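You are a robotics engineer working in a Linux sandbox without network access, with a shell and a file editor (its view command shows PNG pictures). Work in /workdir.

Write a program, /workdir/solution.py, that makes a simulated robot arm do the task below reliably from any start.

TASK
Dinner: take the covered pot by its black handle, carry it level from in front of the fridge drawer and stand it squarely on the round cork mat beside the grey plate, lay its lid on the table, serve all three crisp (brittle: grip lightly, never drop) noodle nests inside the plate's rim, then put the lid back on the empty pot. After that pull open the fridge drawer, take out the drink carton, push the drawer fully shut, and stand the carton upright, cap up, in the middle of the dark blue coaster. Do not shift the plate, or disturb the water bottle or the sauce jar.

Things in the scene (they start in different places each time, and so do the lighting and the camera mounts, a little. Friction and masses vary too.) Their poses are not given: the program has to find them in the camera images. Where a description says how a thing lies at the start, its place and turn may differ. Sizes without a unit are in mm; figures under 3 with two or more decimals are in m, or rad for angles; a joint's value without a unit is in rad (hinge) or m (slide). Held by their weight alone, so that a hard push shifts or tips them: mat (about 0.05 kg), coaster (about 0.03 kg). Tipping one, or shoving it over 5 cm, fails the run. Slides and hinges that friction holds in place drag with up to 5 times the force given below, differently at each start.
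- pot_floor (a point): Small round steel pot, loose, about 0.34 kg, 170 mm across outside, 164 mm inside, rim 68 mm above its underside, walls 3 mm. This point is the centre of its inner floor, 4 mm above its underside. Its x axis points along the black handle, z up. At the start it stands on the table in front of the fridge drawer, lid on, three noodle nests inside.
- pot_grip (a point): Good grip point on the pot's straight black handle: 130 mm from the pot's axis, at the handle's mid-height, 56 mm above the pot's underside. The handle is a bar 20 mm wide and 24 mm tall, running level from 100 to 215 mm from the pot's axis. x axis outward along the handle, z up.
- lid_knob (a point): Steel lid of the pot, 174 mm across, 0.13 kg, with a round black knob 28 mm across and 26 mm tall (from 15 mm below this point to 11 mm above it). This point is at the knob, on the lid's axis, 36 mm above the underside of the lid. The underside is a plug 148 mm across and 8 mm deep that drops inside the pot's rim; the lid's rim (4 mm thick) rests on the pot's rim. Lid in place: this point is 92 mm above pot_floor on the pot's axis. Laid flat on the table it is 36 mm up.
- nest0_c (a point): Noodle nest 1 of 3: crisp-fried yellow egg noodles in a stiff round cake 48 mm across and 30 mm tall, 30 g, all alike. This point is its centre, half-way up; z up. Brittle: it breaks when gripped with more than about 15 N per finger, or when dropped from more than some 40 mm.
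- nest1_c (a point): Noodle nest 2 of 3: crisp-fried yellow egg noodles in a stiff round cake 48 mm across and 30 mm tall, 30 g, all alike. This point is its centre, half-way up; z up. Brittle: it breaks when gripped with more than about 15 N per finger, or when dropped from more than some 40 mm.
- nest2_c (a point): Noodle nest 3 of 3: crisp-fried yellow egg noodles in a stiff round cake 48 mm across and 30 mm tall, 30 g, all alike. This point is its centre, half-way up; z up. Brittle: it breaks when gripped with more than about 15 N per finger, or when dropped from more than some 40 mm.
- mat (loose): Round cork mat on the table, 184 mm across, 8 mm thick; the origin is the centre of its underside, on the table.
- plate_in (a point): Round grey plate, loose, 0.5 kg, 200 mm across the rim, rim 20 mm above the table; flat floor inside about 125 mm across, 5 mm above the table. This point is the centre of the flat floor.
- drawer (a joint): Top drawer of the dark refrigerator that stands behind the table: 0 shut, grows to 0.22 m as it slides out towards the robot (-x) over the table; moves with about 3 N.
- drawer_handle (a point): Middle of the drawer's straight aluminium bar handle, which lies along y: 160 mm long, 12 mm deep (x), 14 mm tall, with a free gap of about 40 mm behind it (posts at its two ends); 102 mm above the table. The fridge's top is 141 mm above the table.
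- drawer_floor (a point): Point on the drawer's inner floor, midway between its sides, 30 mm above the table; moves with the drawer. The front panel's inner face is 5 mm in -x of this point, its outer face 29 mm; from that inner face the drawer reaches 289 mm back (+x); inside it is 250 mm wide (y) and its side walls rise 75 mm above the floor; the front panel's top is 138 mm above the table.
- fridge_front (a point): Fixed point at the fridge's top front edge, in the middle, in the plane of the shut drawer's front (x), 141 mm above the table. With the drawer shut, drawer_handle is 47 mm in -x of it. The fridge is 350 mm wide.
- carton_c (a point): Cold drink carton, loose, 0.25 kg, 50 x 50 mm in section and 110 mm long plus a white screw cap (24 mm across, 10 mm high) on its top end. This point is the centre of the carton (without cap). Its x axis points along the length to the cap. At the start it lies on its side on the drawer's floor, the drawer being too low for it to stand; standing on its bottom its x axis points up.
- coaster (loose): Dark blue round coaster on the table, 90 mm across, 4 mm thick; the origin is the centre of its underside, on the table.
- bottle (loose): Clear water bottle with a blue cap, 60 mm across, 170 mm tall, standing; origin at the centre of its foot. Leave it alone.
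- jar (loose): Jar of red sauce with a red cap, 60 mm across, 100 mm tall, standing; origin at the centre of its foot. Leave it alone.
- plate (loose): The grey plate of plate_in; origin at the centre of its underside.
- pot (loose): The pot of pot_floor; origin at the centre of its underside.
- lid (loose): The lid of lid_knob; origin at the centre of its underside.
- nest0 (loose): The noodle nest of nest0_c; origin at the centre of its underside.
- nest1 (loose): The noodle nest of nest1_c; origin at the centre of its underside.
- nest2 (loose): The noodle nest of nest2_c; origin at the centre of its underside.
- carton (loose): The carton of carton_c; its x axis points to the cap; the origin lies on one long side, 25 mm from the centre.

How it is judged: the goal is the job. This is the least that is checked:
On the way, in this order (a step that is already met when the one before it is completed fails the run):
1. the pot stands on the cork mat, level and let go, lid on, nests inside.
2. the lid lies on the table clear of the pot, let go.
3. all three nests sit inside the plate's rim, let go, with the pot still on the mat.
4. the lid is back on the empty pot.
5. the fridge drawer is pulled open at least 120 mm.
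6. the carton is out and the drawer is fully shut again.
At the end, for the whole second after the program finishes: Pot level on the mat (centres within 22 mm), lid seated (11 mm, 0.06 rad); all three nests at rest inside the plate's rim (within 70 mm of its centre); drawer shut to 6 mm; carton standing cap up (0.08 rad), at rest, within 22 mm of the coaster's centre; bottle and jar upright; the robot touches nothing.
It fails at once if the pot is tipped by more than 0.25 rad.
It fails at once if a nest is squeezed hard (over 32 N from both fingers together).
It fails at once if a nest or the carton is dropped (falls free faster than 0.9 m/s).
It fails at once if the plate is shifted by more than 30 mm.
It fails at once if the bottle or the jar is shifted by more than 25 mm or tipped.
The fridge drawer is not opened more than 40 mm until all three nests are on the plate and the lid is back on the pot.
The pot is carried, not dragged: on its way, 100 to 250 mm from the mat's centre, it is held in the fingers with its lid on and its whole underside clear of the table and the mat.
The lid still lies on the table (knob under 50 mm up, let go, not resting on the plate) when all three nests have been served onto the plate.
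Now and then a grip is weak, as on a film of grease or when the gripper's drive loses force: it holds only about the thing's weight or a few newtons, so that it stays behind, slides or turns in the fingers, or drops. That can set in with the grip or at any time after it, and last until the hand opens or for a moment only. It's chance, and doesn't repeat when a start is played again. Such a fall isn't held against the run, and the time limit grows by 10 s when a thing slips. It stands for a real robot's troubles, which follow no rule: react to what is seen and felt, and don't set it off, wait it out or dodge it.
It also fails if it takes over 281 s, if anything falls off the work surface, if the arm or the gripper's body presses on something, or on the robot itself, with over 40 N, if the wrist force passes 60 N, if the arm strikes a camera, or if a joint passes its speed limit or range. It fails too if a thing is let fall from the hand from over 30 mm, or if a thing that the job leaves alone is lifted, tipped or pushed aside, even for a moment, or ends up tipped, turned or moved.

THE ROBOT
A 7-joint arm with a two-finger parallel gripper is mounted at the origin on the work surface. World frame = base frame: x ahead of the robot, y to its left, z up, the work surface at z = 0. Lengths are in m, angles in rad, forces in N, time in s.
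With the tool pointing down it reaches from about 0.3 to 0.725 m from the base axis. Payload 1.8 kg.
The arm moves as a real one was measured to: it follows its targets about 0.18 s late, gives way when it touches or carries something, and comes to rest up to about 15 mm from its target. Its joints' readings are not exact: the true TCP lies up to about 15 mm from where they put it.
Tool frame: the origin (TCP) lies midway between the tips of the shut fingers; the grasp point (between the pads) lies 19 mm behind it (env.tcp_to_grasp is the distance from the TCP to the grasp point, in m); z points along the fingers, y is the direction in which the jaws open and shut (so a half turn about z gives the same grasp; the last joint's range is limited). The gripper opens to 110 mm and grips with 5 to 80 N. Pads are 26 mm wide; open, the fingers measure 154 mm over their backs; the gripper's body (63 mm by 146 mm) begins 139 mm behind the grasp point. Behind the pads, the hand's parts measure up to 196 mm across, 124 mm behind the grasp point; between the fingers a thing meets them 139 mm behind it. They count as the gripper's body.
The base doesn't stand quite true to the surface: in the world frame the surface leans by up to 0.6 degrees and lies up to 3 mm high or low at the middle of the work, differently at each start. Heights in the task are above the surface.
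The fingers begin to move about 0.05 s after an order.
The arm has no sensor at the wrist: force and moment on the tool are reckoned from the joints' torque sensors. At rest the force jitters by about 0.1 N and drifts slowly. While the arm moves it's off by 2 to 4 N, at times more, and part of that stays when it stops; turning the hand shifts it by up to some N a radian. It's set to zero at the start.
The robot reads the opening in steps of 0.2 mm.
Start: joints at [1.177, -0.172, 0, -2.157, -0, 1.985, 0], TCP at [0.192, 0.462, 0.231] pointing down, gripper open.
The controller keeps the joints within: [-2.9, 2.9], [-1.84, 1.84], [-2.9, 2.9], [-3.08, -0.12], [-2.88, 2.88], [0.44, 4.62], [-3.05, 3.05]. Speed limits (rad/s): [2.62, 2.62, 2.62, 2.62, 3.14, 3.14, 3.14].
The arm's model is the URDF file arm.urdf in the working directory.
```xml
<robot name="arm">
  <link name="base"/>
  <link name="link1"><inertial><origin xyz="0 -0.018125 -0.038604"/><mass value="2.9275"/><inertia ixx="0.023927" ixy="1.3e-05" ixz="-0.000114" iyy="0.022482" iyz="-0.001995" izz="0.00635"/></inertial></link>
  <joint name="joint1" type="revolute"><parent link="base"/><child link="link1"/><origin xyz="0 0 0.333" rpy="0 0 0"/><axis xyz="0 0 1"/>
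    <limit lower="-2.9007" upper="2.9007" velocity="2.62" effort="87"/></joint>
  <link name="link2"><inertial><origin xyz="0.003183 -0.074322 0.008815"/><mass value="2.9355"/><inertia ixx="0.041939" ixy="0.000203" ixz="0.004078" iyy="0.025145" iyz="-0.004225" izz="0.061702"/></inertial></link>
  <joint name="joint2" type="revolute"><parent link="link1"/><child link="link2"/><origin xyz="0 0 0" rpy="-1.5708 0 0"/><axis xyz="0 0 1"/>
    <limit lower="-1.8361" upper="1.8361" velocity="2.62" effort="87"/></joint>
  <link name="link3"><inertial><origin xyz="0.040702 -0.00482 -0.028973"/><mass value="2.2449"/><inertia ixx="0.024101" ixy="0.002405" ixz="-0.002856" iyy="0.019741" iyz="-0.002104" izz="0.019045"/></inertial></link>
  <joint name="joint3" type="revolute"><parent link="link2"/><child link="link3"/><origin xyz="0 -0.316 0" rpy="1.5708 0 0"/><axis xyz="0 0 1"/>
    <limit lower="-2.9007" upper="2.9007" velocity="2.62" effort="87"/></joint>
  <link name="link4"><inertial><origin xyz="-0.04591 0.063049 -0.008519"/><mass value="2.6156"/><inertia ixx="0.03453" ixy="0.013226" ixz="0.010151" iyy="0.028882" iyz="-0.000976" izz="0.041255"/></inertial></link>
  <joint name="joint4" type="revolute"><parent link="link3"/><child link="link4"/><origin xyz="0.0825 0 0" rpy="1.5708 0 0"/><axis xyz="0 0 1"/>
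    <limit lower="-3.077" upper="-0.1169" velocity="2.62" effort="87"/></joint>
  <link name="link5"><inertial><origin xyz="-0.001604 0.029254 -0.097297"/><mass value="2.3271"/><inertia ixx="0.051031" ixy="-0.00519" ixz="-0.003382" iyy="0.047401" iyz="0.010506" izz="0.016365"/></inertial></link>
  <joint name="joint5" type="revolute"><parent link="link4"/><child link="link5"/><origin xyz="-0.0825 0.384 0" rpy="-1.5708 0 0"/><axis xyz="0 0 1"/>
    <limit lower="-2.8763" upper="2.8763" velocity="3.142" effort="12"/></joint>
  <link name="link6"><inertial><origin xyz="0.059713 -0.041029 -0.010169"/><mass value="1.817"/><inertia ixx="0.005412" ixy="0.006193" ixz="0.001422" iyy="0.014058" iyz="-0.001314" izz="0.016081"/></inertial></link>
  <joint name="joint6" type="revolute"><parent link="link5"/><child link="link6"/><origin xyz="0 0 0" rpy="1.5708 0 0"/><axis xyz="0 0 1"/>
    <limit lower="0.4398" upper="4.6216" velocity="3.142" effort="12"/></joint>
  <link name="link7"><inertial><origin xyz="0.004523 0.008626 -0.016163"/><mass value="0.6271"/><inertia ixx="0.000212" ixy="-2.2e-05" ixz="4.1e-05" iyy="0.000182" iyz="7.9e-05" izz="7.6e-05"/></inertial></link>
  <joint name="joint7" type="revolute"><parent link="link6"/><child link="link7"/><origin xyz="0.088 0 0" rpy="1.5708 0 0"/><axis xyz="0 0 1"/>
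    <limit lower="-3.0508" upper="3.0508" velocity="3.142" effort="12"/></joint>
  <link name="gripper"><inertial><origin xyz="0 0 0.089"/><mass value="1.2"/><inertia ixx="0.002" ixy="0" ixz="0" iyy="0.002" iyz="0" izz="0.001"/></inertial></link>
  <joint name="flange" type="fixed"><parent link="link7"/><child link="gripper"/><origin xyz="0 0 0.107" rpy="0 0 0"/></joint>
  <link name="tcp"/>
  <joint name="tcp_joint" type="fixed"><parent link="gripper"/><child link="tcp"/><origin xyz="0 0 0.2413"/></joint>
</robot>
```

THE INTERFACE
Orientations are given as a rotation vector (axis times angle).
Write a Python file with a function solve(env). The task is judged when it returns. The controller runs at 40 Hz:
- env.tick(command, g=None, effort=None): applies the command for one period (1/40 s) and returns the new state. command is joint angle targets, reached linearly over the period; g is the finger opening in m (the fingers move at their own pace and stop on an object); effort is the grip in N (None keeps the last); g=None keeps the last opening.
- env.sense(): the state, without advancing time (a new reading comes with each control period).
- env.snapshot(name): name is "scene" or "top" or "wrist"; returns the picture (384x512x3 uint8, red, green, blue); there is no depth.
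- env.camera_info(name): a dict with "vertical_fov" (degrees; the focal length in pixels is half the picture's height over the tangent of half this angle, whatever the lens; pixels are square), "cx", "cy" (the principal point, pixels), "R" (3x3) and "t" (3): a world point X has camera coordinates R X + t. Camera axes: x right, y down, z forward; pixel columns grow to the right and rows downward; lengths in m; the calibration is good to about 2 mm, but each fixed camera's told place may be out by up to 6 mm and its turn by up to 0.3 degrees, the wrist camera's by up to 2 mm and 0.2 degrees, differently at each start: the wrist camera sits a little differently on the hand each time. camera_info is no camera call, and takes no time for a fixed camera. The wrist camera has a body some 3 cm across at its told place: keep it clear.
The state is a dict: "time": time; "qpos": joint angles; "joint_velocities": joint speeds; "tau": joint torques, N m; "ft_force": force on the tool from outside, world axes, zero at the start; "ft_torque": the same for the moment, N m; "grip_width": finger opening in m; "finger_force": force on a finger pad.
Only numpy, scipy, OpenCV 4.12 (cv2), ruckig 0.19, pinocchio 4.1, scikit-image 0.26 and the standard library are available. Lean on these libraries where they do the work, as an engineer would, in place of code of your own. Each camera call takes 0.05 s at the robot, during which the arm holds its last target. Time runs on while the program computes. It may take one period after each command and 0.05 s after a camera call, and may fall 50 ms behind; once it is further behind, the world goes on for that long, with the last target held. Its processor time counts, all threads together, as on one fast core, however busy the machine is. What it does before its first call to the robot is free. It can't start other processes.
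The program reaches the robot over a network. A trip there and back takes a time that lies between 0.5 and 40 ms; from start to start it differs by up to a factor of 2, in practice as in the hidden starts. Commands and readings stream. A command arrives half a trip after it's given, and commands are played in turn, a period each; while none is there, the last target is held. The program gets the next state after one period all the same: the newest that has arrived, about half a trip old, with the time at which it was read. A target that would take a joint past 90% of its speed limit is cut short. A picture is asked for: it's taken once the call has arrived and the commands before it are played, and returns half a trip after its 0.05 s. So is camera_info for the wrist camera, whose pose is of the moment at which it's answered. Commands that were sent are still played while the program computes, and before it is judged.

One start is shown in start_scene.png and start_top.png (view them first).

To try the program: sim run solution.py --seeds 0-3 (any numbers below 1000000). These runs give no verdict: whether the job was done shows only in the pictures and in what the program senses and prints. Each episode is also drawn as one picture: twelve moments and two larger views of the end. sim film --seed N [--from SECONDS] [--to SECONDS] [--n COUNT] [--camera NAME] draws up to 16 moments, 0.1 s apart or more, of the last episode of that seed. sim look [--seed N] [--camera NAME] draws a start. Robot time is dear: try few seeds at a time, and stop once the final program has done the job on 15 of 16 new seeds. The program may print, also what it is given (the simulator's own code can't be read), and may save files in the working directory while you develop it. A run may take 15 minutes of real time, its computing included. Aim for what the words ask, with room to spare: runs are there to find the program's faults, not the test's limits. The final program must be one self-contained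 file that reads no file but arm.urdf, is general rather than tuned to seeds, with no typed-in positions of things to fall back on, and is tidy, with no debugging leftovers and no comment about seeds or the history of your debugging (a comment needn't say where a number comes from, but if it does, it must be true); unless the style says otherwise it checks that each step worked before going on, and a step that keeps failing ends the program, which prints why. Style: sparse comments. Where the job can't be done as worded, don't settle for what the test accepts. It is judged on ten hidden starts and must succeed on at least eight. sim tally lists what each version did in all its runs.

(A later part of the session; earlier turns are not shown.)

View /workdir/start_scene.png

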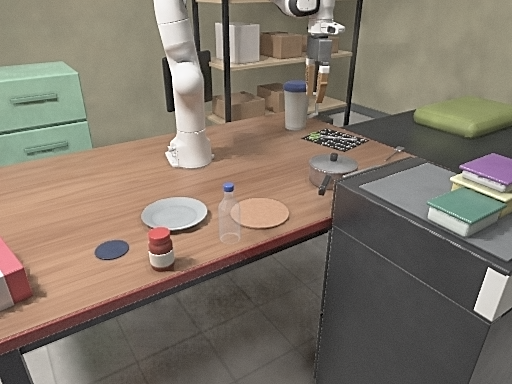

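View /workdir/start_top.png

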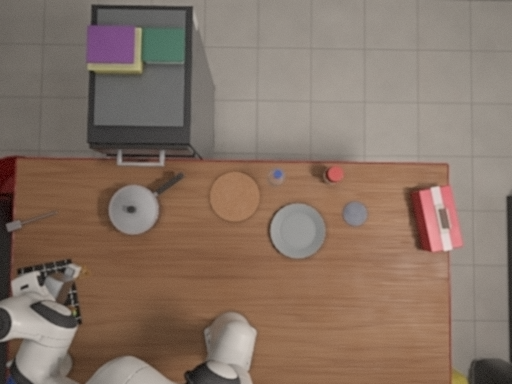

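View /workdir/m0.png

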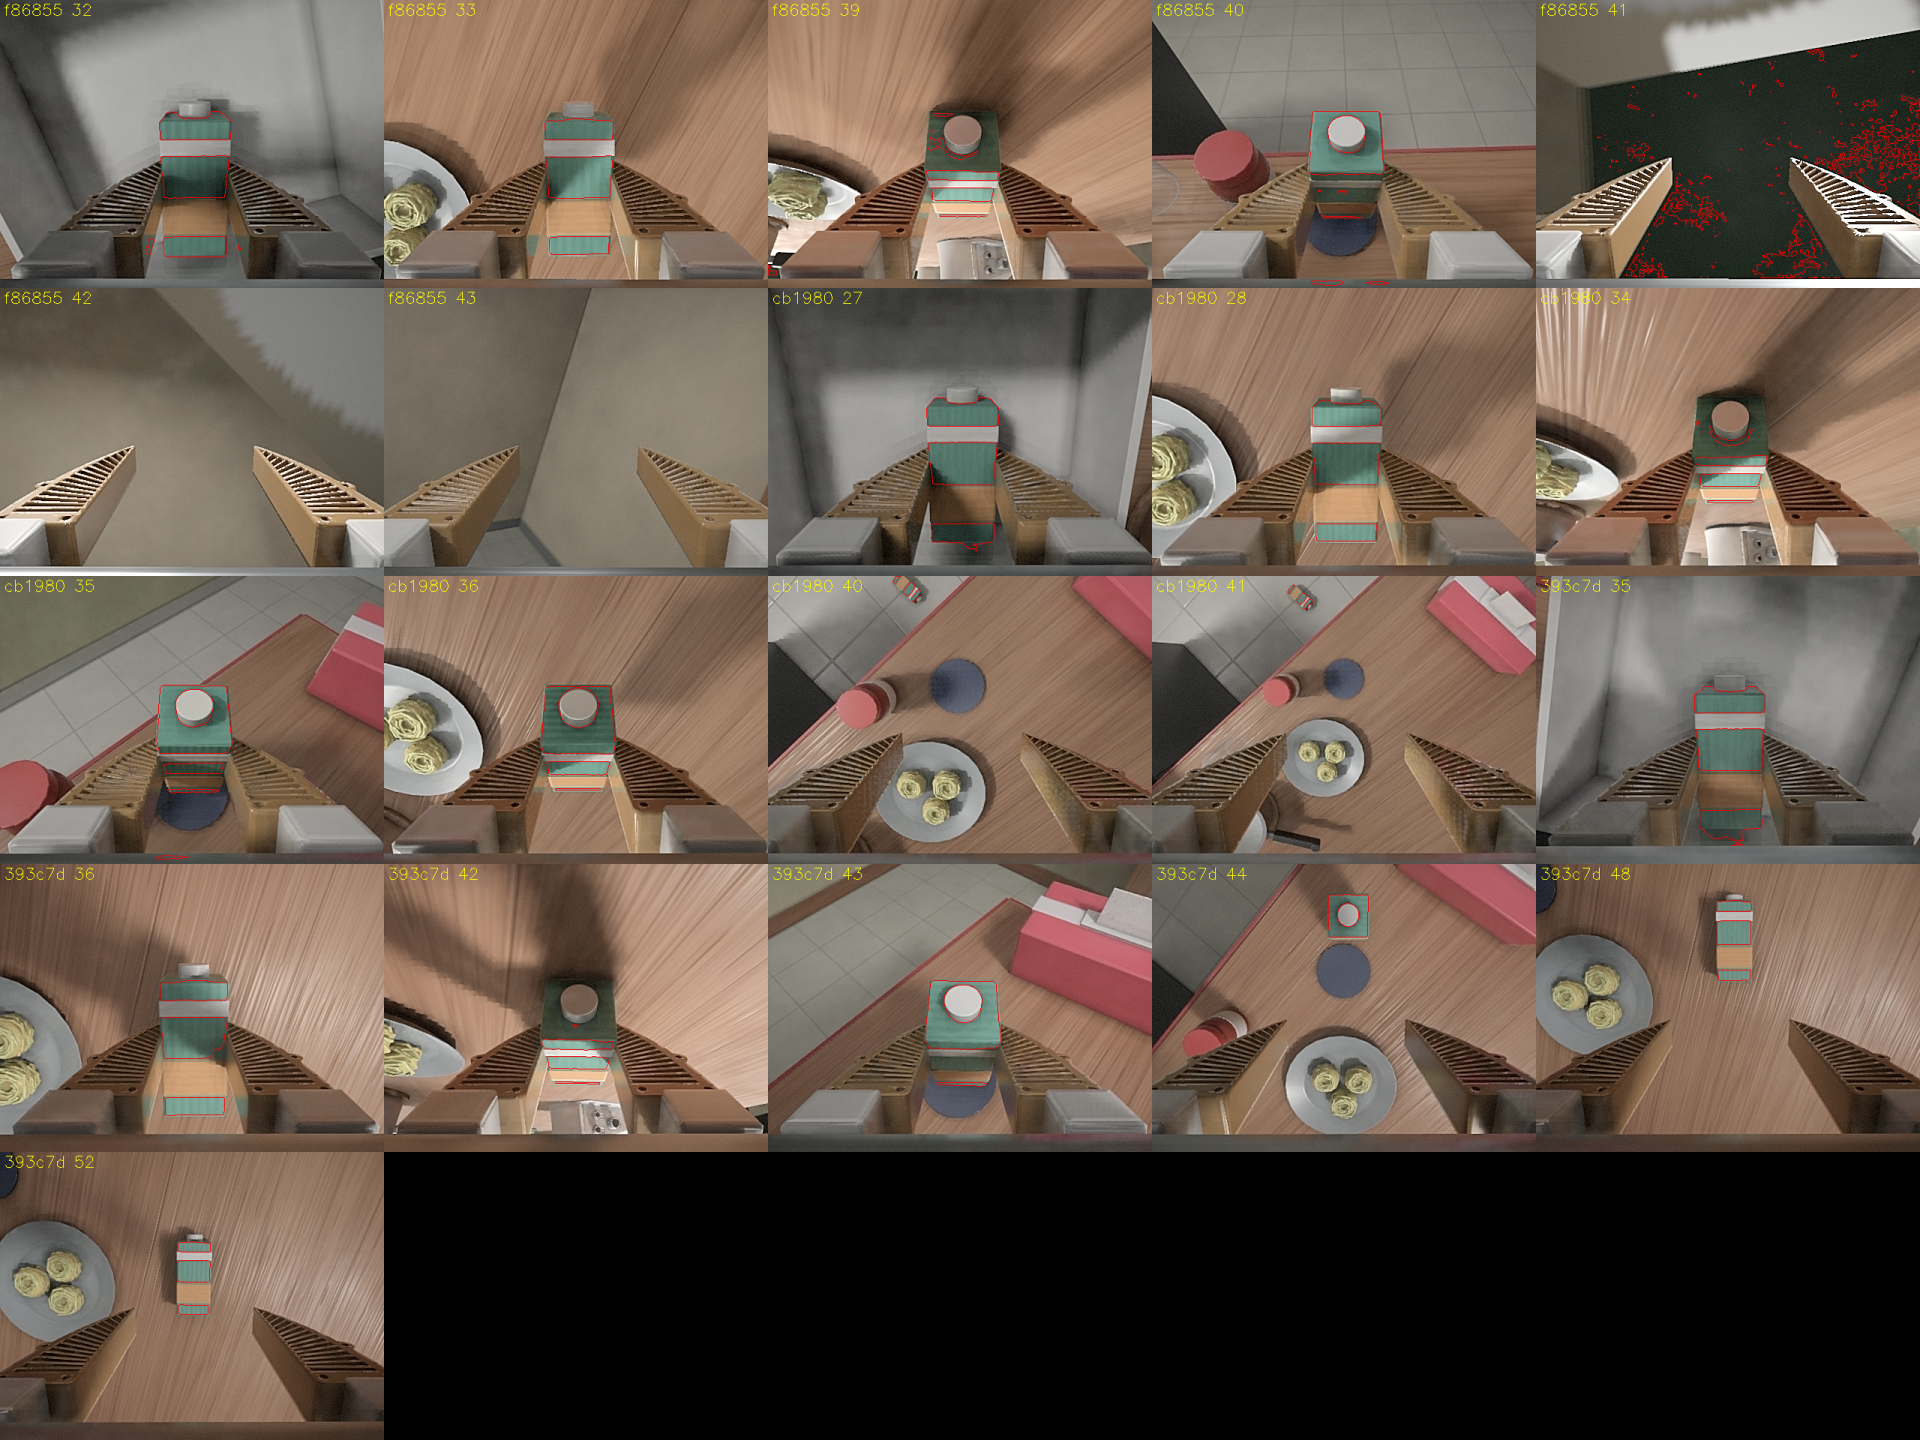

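```bash
cd /workdir; cat > dev/t6.py <<'E'
exec(open('dev/lib.py').read())
import sys;sys.path.insert(0,'dev'); from plot import plot
P=[]
ims=[]
for n,a,b in (('f86855',7,34),('cb1980',7,20),('393c7d',7,36)):
  L,V=load(n); T=np.array(L['t']); T=T[(T[:,0]>a)&(T[:,0]<b)]
  u=unit(T[:,11]); w=unit(T[:,11]+np.pi/2)
  plot(T[:,0],[('w,ff/10,z',np.c_[T[:,22]*1000,T[:,23]/10,T[:,15]*300],(0,22)),('Fz,Ty*10,Tz*10,yaw',np.c_[T[:,18],(T[:,19:22]*w).sum(1)*10,T[:,21]*10,T[:,11]],(-9,9))],'m1.png',W=1800,H=230); ims.append(cv2.imread('m1.png'))
  prev=None
  for i,v in enumerate(V):
    if v.d['who'][0]=='carton_shift':
        m=(v.colour[...,1]-.6*np.maximum(v.colour[...,0],0)>.055)&(v.clear>.5); m[:,:170]=0; m[:,342:]=0
        if v.d['who'][1]=='take_carton': prev=m
        else: print(n,i,(m&prev).sum()/(m|prev).sum(),m.sum(),prev.sum())
        P.append(np.dstack([m,prev,prev]).astype(np.uint8)[100:,150:362]*255)
cv2.imwrite('m1.png',np.vstack(ims)); mont(P,9)
E
python3 dev/t6.py
```

View /workdir/m1.png

View /workdir/m0.png

```text
f86855 33 0.9375766358265523 8463 8919
f86855 40 0.8571428571428571 7163 6604
cb1980 28 0.9662750217580505 8992 9082
cb1980 35 0.9070602313522138 7406 6937
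cb1980 36 0.9442077779304658 7211 6937
cb1980 39 0.6883101851851852 7554 7033
393c7d 36 0.9179070816418584 8156 8852
393c7d 43 0.7970783916690772 6743 5682
393c7d 46 0.967535995653355 7266 7219
393c7d 47 0.8819014274171829 6756 7219
393c7d 50 0.7833745814529044 6780 5470
393c7d 51 0.8779584607953631 6194 5470
393c7d 54 0.8286448664857918 6921 5885
393c7d 55 0.9183385579937304 6354 5885
393c7d 58 0.8307114019212029 7086 6064
393c7d 59 0.9342288096340898 6464 6064
```

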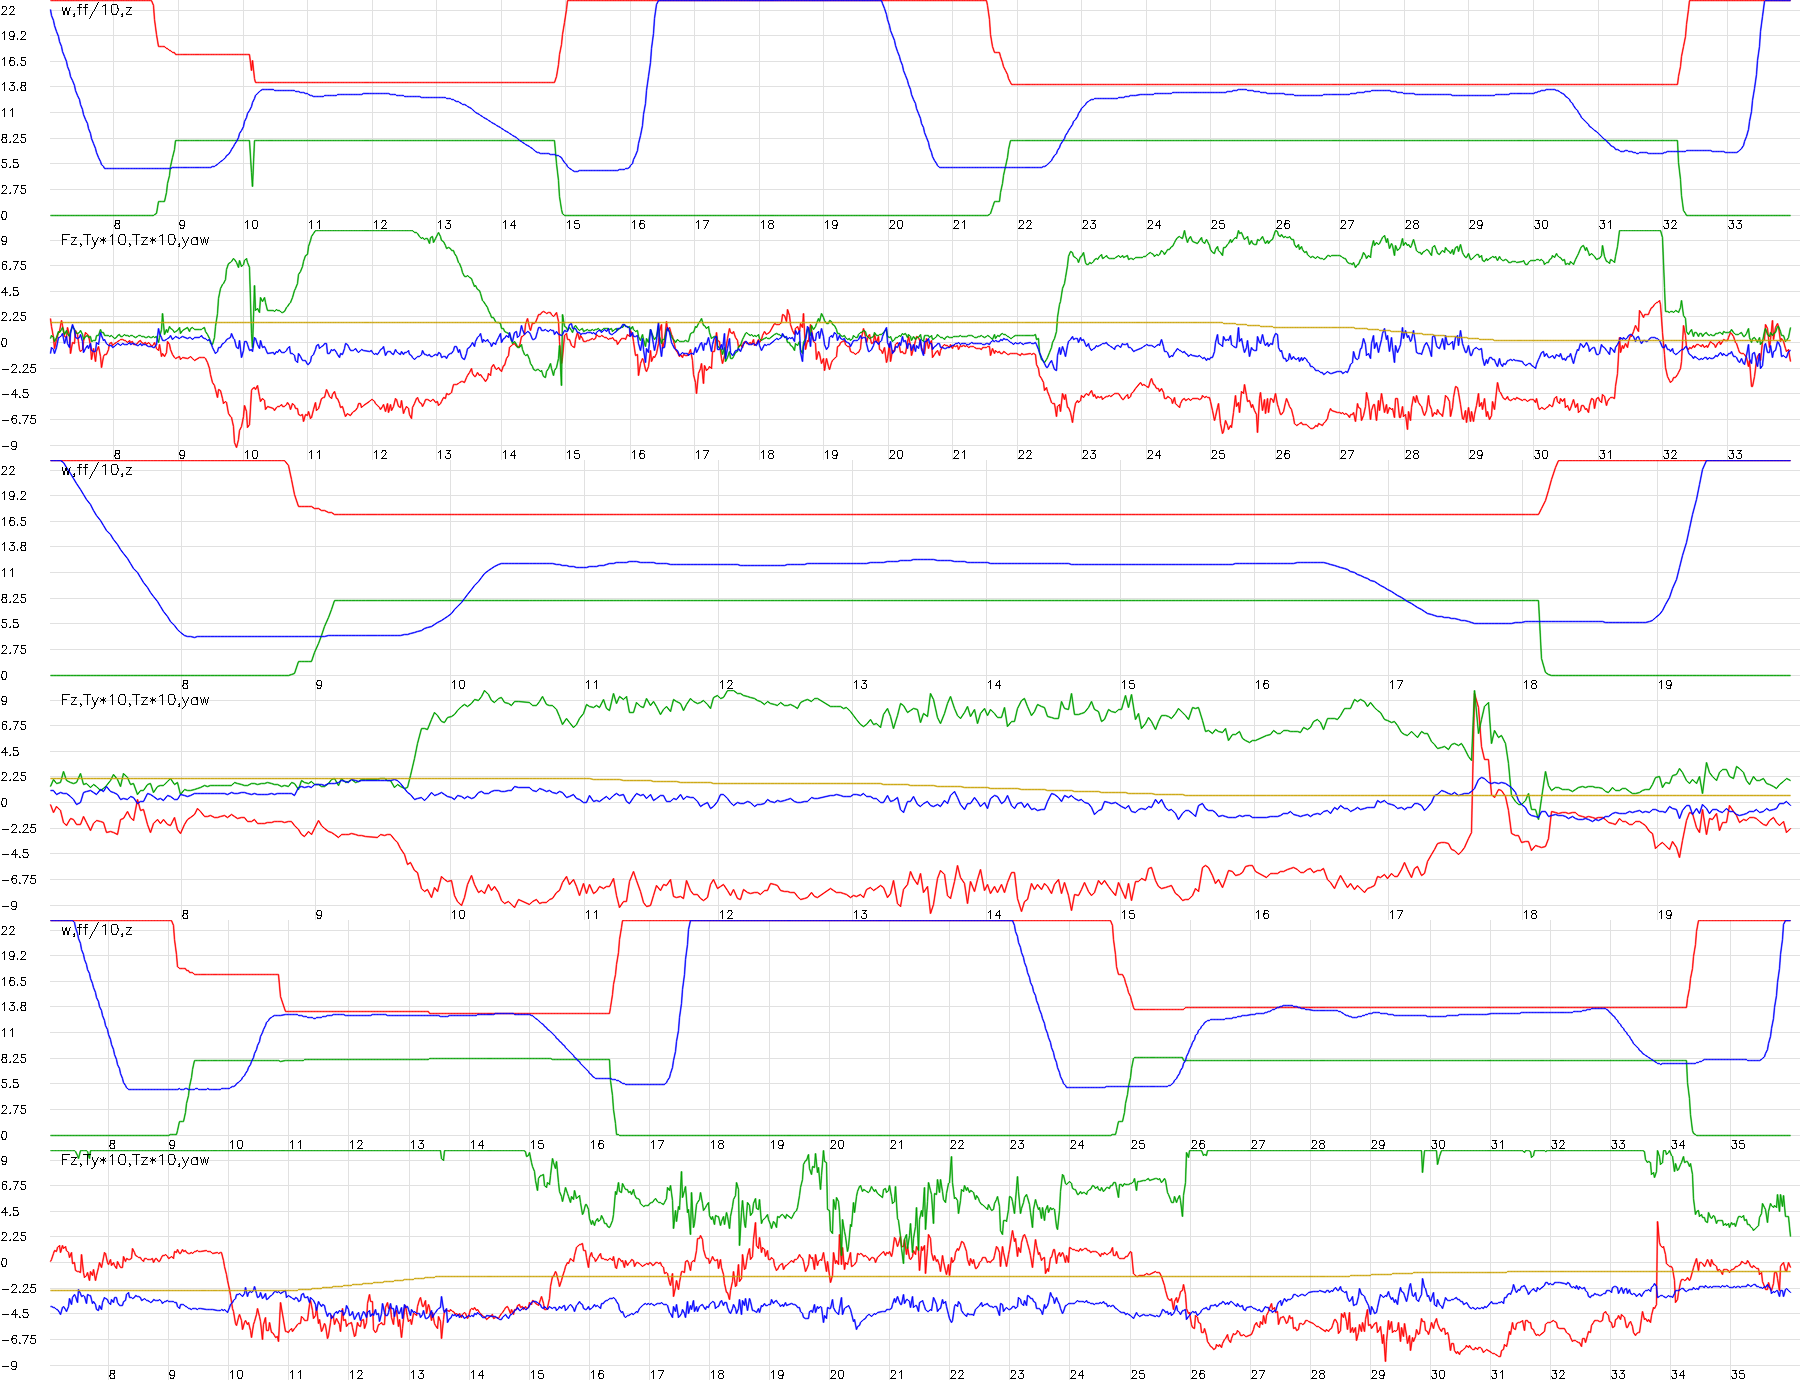

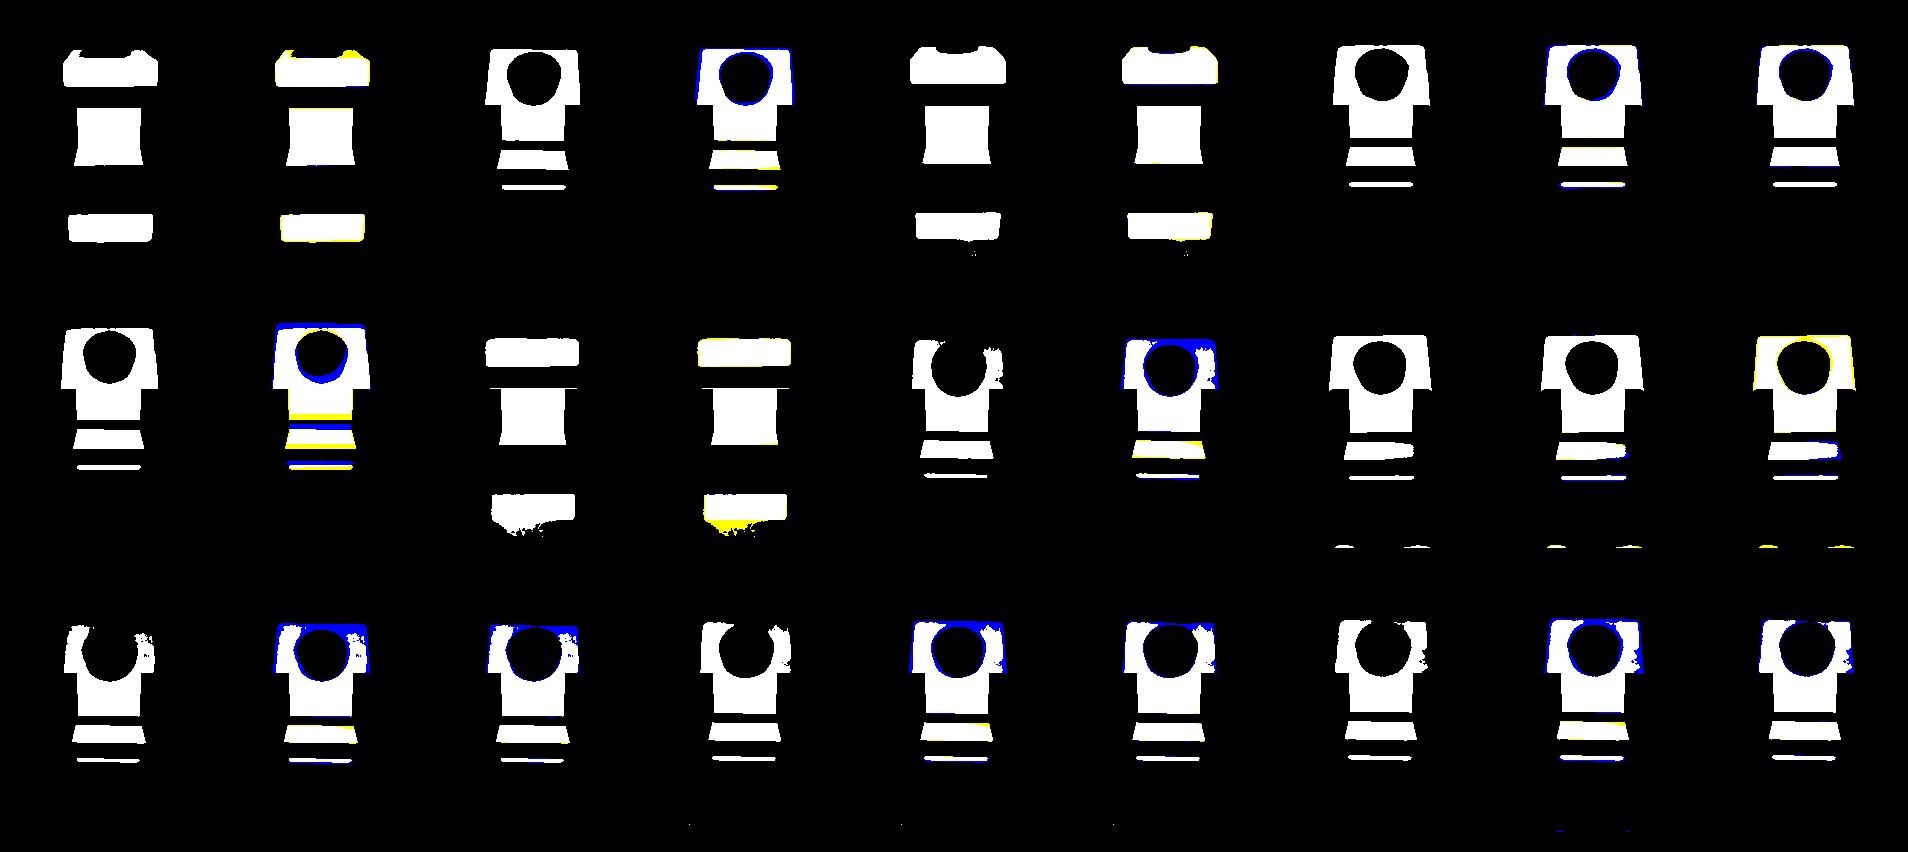

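```bash
cd /workdir; cat > dev/t7.py <<'E'
exec(open('dev/lib.py').read().replace("exec(open","exec(open"))
for n in ('4a0c50','f86855','cb1980','393c7d'):
  L,V=load(n); o=[]
  for i,v in enumerate(V):
    w=v.d['who'][1]
    if w in('see_lid','pot_on_mat','pot_empty','waiting_nests'):
        tip,R,_=v.d['hand']; best=None
        for z in (.016,.078):
            g=tip+.05*R[:,0]; g[2]=z; pl=Plan(v,g,.14,.003); c,s=pl.best(pl.ring(LID_R),span(pl.points,g)<.04)
            if best is None or s>best[0]: best=s,c
        c,sh=fit_circle(v,best[1],LID_R); k=c+.035*UP
        a=np.median(v.sample(v.colour,np.array([rim_points(k,r) for r in (.003,.006,.009)]))[...,2]); b=np.median(v.sample(v.colour,np.array([rim_points(c,r) for r in (.03,.04,.05)]))[...,2])
        o.append((w[:7],round(float(b-a),2)))
  print(n,sorted(o))
  T=np.array(L['t']); F=np.linalg.norm(T[:,16:19],axis=1); idx=np.where((F[1:-1]>14)&(F[1:-1]==np.array([F[max(0,i-40):i+40].max() for i in range(1,len(F)-1)])))[0]+1
  print([(round(T[i,0],1).item(),round(F[i]).__int__()) for i in idx])
E
python3 dev/t7.py; python3 dev/show.py cb1980 t 30 66
```

View /workdir/m1.png

```text
4a0c50 [('pot_emp', -0.05), ('pot_on_', 0.55), ('pot_on_', 0.56), ('pot_on_', 0.56), ('pot_on_', 0.57), ('pot_on_', 0.61), ('see_lid', 0.47), ('see_lid', 0.48), ('see_lid', 0.58), ('waiting', 0.01), ('waiting', 0.02), ('waiting', 0.18)]
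[(163.2, 17), (195.1, 16)]
f86855 [('pot_emp', -0.04), ('pot_on_', 0.82), ('pot_on_', 0.82), ('pot_on_', 0.87), ('see_lid', 0.84), ('see_lid', 0.85), ('see_lid', 0.9), ('waiting', 0.01), ('waiting', 0.04), ('waiting', 0.17)]
[(155.9, 19), (180.3, 23), (181.7, 23), (182.9, 24), (188.4, 27), (190.3, 24), (192.0, 36), (193.8, 26), (199.4, 20), (200.6, 17), (201.7, 30), (204.2, 22), (207.4, 28), (208.9, 21), (211.3, 16), (212.4, 20)]
cb1980 [('pot_emp', -0.07), ('pot_on_', 0.76), ('pot_on_', 0.78), ('see_lid', 0.74), ('see_lid', 0.75), ('see_lid', 0.79), ('waiting', -0.03), ('waiting', -0.0), ('waiting', 0.03)]
[(104.1, 18), (133.1, 16), (135.6, 20), (162.7, 37), (163.8, 37), (164.9, 34), (166.7, 39), (185.3, 32), (187.0, 20), (188.5, 23)]
393c7d [('pot_emp', -0.08), ('pot_on_', 0.01), ('pot_on_', 0.81), ('pot_on_', 0.83), ('pot_on_', 0.88), ('see_lid', 0.84), ('see_lid', 0.87), ('see_lid', 0.88), ('waiting', -0.12), ('waiting', 0.14), ('waiting', 0.2)]
[(121.5, 15), (123.0, 16), (155.6, 16), (179.8, 40), (181.8, 22), (183.0, 24), (233.8, 18), (284.2, 45), (285.6, 34), (286.9, 33)]
```

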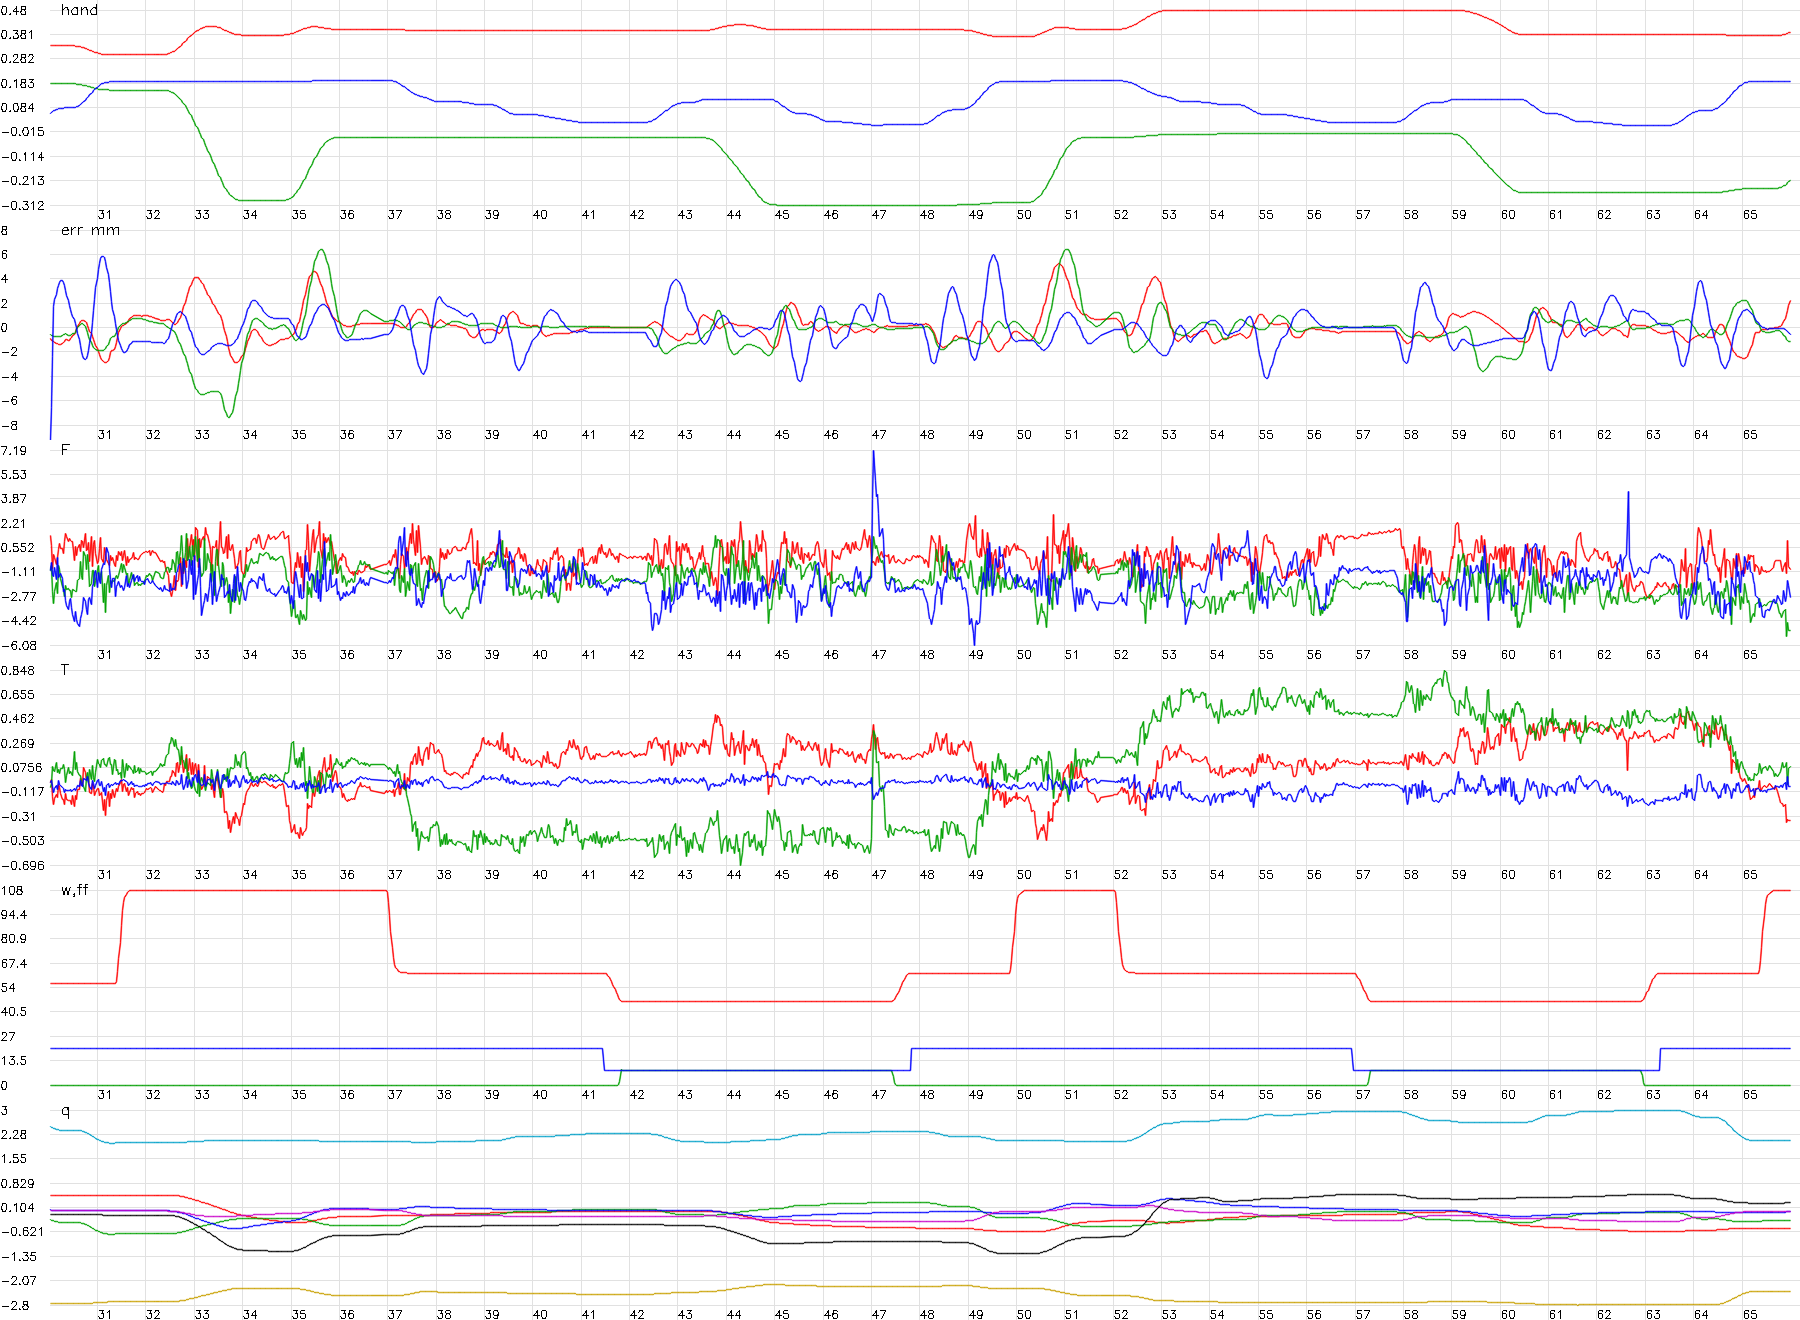

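```bash
cd /workdir; python3 - <<'E'
def rep(a,b):
    global s
    assert s.count(a)>=1,a
    s=s.replace(a,b)
def cut(a,b,new):
    global s
    i=s.index(a); j=s.index(b,i); s=s[:i]+new+s[j:]
s=open('dev/a_core.py').read()
rep('''        v = (q - self.refs[-1]) / DT
''','''        v = (q - self.refs[-1]) / DT
        v /= max(1.0, np.abs(v).max() / 1.9)
        q = self.refs[-1] + v * DT
''')
rep('''self.state["ft_torque"]])
''','''self.state["ft_torque"]])
        self.faltered |= self.state["finger_force"] < self.effort / 2
''')
rep("self.opening, self.effort, self.held = OPEN, 20.0, 0.0","self.opening, self.effort = OPEN, 20.0\n        self.held, self.faltered = 0.0, False")
rep("        self.held = self.width\n","        self.held, self.faltered = self.width, False\n")
rep("def probe(self, goal, force, speed=0.03):","def probe(self, goal, force, speed, rest=None):")
rep("        rest = self.wrench(12)[:3]\n","        rest = self.wrench(12)[:3] if rest is None else rest\n")
rep("        heading = (goal - self.hand)[:3] / np.linalg.norm((goal - self.hand)[:3])","        heading = (goal - self.hand)[:3] / max(np.linalg.norm((goal - self.hand)[:3]), 1e-6)")
open('dev/a_core.py','w').write(s)

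s=open('dev/b_vision.py').read()
cut("        if share > best:\n            knob","        if best > 0.75",'''        knob, top = (np.median(view.sample(view.colour, np.array([rim_points(middle, r) for r in radii]))[..., 2])
                     for middle, radii in ((underside + KNOB_TOP * axes[:, 2], (0.004, 0.008)), (centre, (0.035, 0.05))))
        print("DBG lid", tilt, underside, round(share, 2), round(top - knob, 2))
        if share > best and top - knob > 0.27:
            found, best = (underside, tilt), share
''')
rep('''def carton_outline(''','''def teal(view):
    return (view.colour[..., 1] - 0.6 * np.maximum(view.colour[..., 0], 0) > 0.05) & (view.colour[..., 0] < 0.08)


def carton_outline(''')
rep('''    teal = (view.colour[..., 0] < -0.01) & (view.colour[..., 1] > 0.035)
''','')
rep("cv2.connectedComponentsWithStats(teal.astype(np.uint8))","cv2.connectedComponentsWithStats((teal(view) & (view.clear > 0)).astype(np.uint8))")
rep("    areas = areas * (span(places, near) < reach) if count > 1 else areas\n","    areas = areas * ((span(places, near) < reach) & (span(places) < 0.8))\n")
cut("def fit_carton(","def find_carton(",'''def fit_carton(view, outline, floor, pitch, yaw):
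    """Misfit in m, centre and axes of the carton that rests on the floor at this pitch and fills the outline."""
    ways = unit(np.linspace(0, 2 * np.pi, 36, endpoint=False))[:, :2].T
    seen = (outline @ ways).max(0) + 0.5
    start = view.lift((outline.min(0) + outline.max(0)) / 2, floor + (CARTON_L if pitch else CARTON_W) / 2 * UP)

    def frame(x):
        return np.r_[x[:2], start[2]], pin.rpy.rpyToMatrix(0, pitch, x[2])

    def misfit(x):
        centre, R = frame(x)
        return (view.project(centre + CARTON_CORNERS @ R.T) @ ways).max(0) - seen

    fit = least_squares(misfit, np.r_[start[:2], yaw], loss="soft_l1", x_scale=[0.01, 0.01, 0.3], max_nfev=25)
    return (np.sqrt(np.mean(fit.fun ** 2)) * np.linalg.norm(view.origin - start) / view.focal, *frame(fit.x))


''')
cut("    fits = []\n    for pitch","    misfit, centre, R = min",'''    starts = [(0, yaw) for yaw in (0, 0.8, 1.6, 2.4)] + [(-np.pi / 2, yaw) for yaw in (0, 0.8)]
    fits = [fit_carton(view, outline, floor, pitch, yaw) for pitch, yaw in starts]
''')
rep("    if misfit > 0.006:","    print('DBG misfit', misfit)\n    if misfit > 0.007:")
open('dev/b_vision.py','w').write(s)

s=open('dev/c_job.py').read()
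rep("POT_CARRY = 0.026","POT_CARRY = 0.033")
rep('''        self.travel(pose(place - back * unit(yaw) + height * UP, yaw))
''','''        hand = pose(place - back * unit(yaw) + height * UP, yaw)
        hand[:2] *= np.clip(span(hand), 0.32, 0.72 - 0.5 * max(height - 0.22, 0)) / span(hand)
        self.travel(hand)
''')
rep('''        best = np.argmin(np.array(costs) + 100 * np.maximum(enough - gaps, 0))
''','''        wrists = span(placed(np.array([-0.35 * UP]), hands)[:, 0])
        cramped = np.maximum(enough - gaps, 0) + 0.2 * np.maximum(np.abs(wrists - 0.53) - 0.19, 0)
        best = np.argmin(np.array(costs) + 100 * cramped)
''')
cut("        for _ in range(3):\n            if not self.arm.probe(raised(hand, -beyond)","        print(\"DBG set down",'''        """Lower until the load touches; an early touch is tried once more, as it may be sensor noise."""
        arm, rest = self.arm, self.arm.wrench(12)[:3]
        for _ in range(2):
            if not arm.probe(raised(hand, -beyond), force, 0.022, rest) or arm.tip[2] < hand[2] + 0.004:
                break
''')
# pot
rep('''        start[2] += POT_CARRY - max(self.pot[2] - self.mat[2] - 0.004, 0)
''','''        start[2] += POT_CARRY - max(self.pot[2] - self.mat[2] - 0.004, 0)
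''')
rep('''        obstacles = self.fixtures() + [post(self.plate, PLATE_R - 0.03''','''        start[0] -= np.clip(0.02 - clearance(placed(points, start), self.fridge_shape(0)), 0, 0.03)
        obstacles = self.fixtures() + [post(self.plate, PLATE_R - 0.03''')
cut("            rim = self.lift_pot(route[0]","            self.pot_slipped = False",'''            level = self.held_lid(in_hand(self.lid + LID_RIM * UP, standing))
            if level is None:
                raise Retry("the pot is not where it should be in the hand")
            arm.move(standing + [0, 0, 0.016, 0, 0.02], route[0] + [0, 0, 0, 0, 0.04],
                     speed=0.05, accel=0.3, stop=lambda: arm.faltered)
            rim = self.level_pot(level)
            for goal in route[1:]:
                while self.bear_pot(goal):
                    self.level_pot(level)
                rim = self.level_pot(level)
''')
rep("            rim = self.level_pot(level)\n            for goal","            self.level_pot(level)\n            for goal")
cut("    def lift_pot(","    # ---- the lid",'''    def level_pot(self, level):
        """Lean the hand until the pot, which sags in the pads, hangs level. Returns the lid's centre in the hand."""
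        arm = self.arm
        for _ in range(3):
            rim = None if arm.faltered or arm.lost() else self.held_lid(level)
            sag = np.inf if rim is None else (rim[2] - level[2]) / POT_GRIP
            if not -0.02 < sag < 0.18:
                break
            if abs(sag - arm.hand[4]) < 0.02:
                return rim
            arm.move(np.r_[arm.hand[:4], sag], speed=0.05, accel=0.3)
        raise Retry("the pot slipped in the fingers")

    def bear_pot(self, goal):
        """Carry the pot on to the goal. Stops short, returning True, if its weight or the grip seems to change."""
        arm = self.arm

        def feel():
            wrench = arm.wrench(6)
            return np.array([wrench[2], wrench[3:] @ unit(arm.hand[3] + np.pi / 2), arm.width])

        usual = feel()
        return arm.move(np.r_[goal[:4], arm.hand[4]], speed=0.13, accel=0.4, way=about_pot,
                        stop=lambda: arm.faltered or (np.abs(feel() - usual) > [3.5, 0.33, 0.001]).any())

''')
rep("np.arange(-0.006, 0.031, 0.003)","np.arange(-0.006, 0.028, 0.003)")
# carton
rep('''            whole = view.clear[outline[:, 1].astype(int), outline[:, 0].astype(int)].all() and outline.min() > 2
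''','''            columns, rows = outline.astype(int).T
            whole = cv2.erode(view.clear, np.ones((5, 5)), borderValue=0)[rows, columns].all()
''')
rep("self.first_seen = self.carton_shift()","self.first_seen = self.carton_mask()")
cut("    def shifted(","    def lay_carton(",'''    def carton_mask(self):
        view = self.look()
        return (teal(view) & (view.clear > 0))[:-30, 170:342]

    def carton_shifted(self):
        """Whether the carton has slid or turned between the pads since it was gripped."""
        mask = self.carton_mask()
        self.check_carton(False)
        shifts = np.arange(-30, 31, 2)
        overlap = [np.sum(np.roll(mask, rows, 0) & self.first_seen) / max(np.sum(np.roll(mask, rows, 0) | self.first_seen), 1)
                   for rows in shifts]
        print("DBG shifted", shifts[np.argmax(overlap)], round(max(overlap), 2))
        return abs(shifts[np.argmax(overlap)]) > 8 or max(overlap) < 0.55

''')
rep("carry_carton(","check_carton(")
rep('''        if span(grip, down) > 0.3:
''','''        if self.in_drawer(centre):
            route[0][0] += np.clip(self.bar[0] + BAR_TO_FRONT - (self.drawer_out - PANEL_T) / 2 - centre[0], -0.02, 0.02)
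        if span(grip, down) > 0.3:
''')
rep("raised(down, 0.05)]\n        self.check_carton(arm.move(route[0]","raised(down, 0.07)]\n        self.check_carton(arm.move(route[0]")
cut("        corners, lean = self.held_carton(0.0)\n        self.lower_carton(spot","    def carton_on_coaster",'''        self.lower_carton(down, self.carton_shifted())

    def lower_carton(self, down, shifted):
        """Put the carton down; one that has shifted is held loosely, so that it settles flat as it lands."""
        arm = self.arm
        if shifted:
            arm.effort = 12.0
            arm.probe(raised(down, -0.003), 10, 0.03)
        else:
            self.check_carton(arm.move(raised(down, 0.012), speed=0.12, stop=arm.lost))
            arm.settle(0.002)
            self.set_down(down, 5, 0.008)
        self.carton_near = arm.tip
        self.let_go(0.076, 0.12)

''')
cut("        turning = pose(0.52","    def run(",'''        load = self.gripped[0] + CARTON_CORNERS @ self.gripped[1].T
        down[:3] = aim + CARTON_L / 2 * UP - rotation(down) @ self.gripped[0]
        outwards = bearing(self.carton_spot)
        lying = self.leaning_grip(self.carton_spot + CARTON_W / 2 * UP, outwards, -CARTON_LEAN)
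        upright = pose(0.52 * unit(outwards) + (down[2] + 0.04) * UP, outwards, CARTON_LEAN)
        shifted = False
        if R[2, 0] < 0.5:
            self.check_carton(self.travel(raised(lying, 0.07), load, 0.2, arm.lost))
            self.check_carton(arm.move(upright, speed=0.25, accel=0.5, stop=arm.lost))
            shifted = self.carton_shifted()
        if not shifted:
            self.check_carton(self.travel(raised(down, 0.04), load, 0.22, arm.lost))
            if not self.carton_shifted():
                return self.lower_carton(down, False)
            self.check_carton(self.travel(raised(upright, 0.02), np.vstack([load, load + 0.03 * UP]), 0.22, arm.lost))
        self.check_carton(arm.move(raised(lying, 0.08), speed=0.25, accel=0.5, stop=arm.lost))
        self.lower_carton(lying, True)
        raise Retry("the carton shifted in the fingers")

''')
cut("            cap = find_circle(","            self.coaster_seen = True",'''            cap = find_circle(view, self.jar + JAR_H * UP, BOTTLE_R, 0.02)
            print("DBG coaster", self.coaster, self.jar, cap)
            if cap is not None:
                self.jar[:2] = view.at_height(cap, self.coaster[2] + JAR_H)[:2]
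''')
open('dev/c_job.py','w').write(s)
E
cat > dev/t8.py <<'E'
exec(open('dev/lib.py').read())
ims=[]
for n in ('4a0c50','f86855','cb1980','393c7d'):
  L,V=load(n)
  for i,v in enumerate(V):
    if v.d['who'][1]=='see_carton' and v.d['t']<(222 if n=='4a0c50' else 190):
        tip,R,_=v.d['hand']; g=tip+.045*R[:,0]; g[2]-=.2; r=find_carton(v,g,.15); print(n,i,r and (r[0],r[1][:,0])); ims.append(draw(v,box=r)[20:260,130:380])
    if v.d['who'][1]=='carton_on_coaster':
        pl=Plan(v,np.r_[v.origin[:2],.105],.3,.002); c,s=pl.best(-pl.spot(pl.green,.03)*(pl.clear)); print('jar',c,s,find_circle(v,c,.03,.02),fit_circle(v,c,.03,free_height=False))
mont(ims,6)
E
python3 dev/t8.py
```

View /workdir/m0.png

```text
DBG misfit 0.0009490743861679263
4a0c50 44 (array([0.547 , 0.3109, 0.0585]), array([0.9586, 0.2847, 0.    ]))
DBG misfit 0.001520566014835985
4a0c50 46 (array([ 0.277 , -0.3947,  0.0286]), array([ 0.5772, -0.8166, -0.    ]))
jar [ 0.5876 -0.303   0.105 ] 0.1902493 None (array([ 0.583 , -0.2949,  0.105 ]), np.float64(0.4083333333333333))
DBG misfit 0.0016213657344299258
4a0c50 50 (array([ 0.2773, -0.3946,  0.0295]), array([ 0.5805, -0.8142, -0.    ]))
DBG misfit 0.0022708774408181373
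4a0c50 52 (array([ 0.53  , -0.4805,  0.0674]), array([0., 0., 1.]))
DBG misfit 0.0007127981146693897
f86855 31 (array([0.5228, 0.2983, 0.0568]), array([ 0.9595, -0.2818, -0.    ]))
DBG misfit 0.001726724258059002
f86855 34 (array([ 0.2076, -0.4396,  0.0264]), array([ 0.4258, -0.9048, -0.    ]))
jar [ 0.5693 -0.3014  0.105 ] 0.15202406 None (array([ 0.5695, -0.3   ,  0.105 ]), np.float64(0.3333333333333333))
DBG misfit 0.0017854482198671148
f86855 38 (array([ 0.2078, -0.4398,  0.0262]), array([ 0.4228, -0.9062, -0.    ]))
f86855 41 None
DBG misfit 0.0011308938521795476
cb1980 26 (array([0.5373, 0.2688, 0.0538]), array([ 0.9999, -0.016 , -0.    ]))
DBG misfit 0.0013529422425267545
cb1980 29 (array([ 0.23  , -0.4236,  0.024 ]), array([ 0.4732, -0.881 , -0.    ]))
jar [ 0.4743 -0.659   0.105 ] 0.19601533 None (array([ 0.4779, -0.6626,  0.105 ]), np.float64(0.25))
DBG misfit 0.001487993428725744
cb1980 33 (array([ 0.2303, -0.4236,  0.0253]), array([ 0.4733, -0.8809, -0.    ]))
DBG misfit 0.0014578294799830395
cb1980 37 (array([ 0.2083, -0.3794,  0.0237]), array([ 0.4771, -0.8789, -0.    ]))
DBG misfit 0.0014055648206589074
393c7d 34 (array([0.5385, 0.3097, 0.0583]), array([0.9642, 0.265 , 0.    ]))
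DBG misfit 0.0013709110714179827
393c7d 37 (array([ 0.1252, -0.4533,  0.0305]), array([ 0.2784, -0.9605, -0.    ]))
jar [ 0.5455 -0.3158  0.105 ] 0.16617554 None (array([ 0.5389, -0.323 ,  0.105 ]), np.float64(0.36666666666666664))
DBG misfit 0.0013831675567270293
393c7d 41 (array([ 0.1258, -0.4537,  0.0307]), array([ 0.2792, -0.9602, -0.    ]))
DBG misfit 0.002899632934098221
393c7d 44 (array([ 0.5128, -0.5609,  0.0701]), array([0., 0., 1.]))
```

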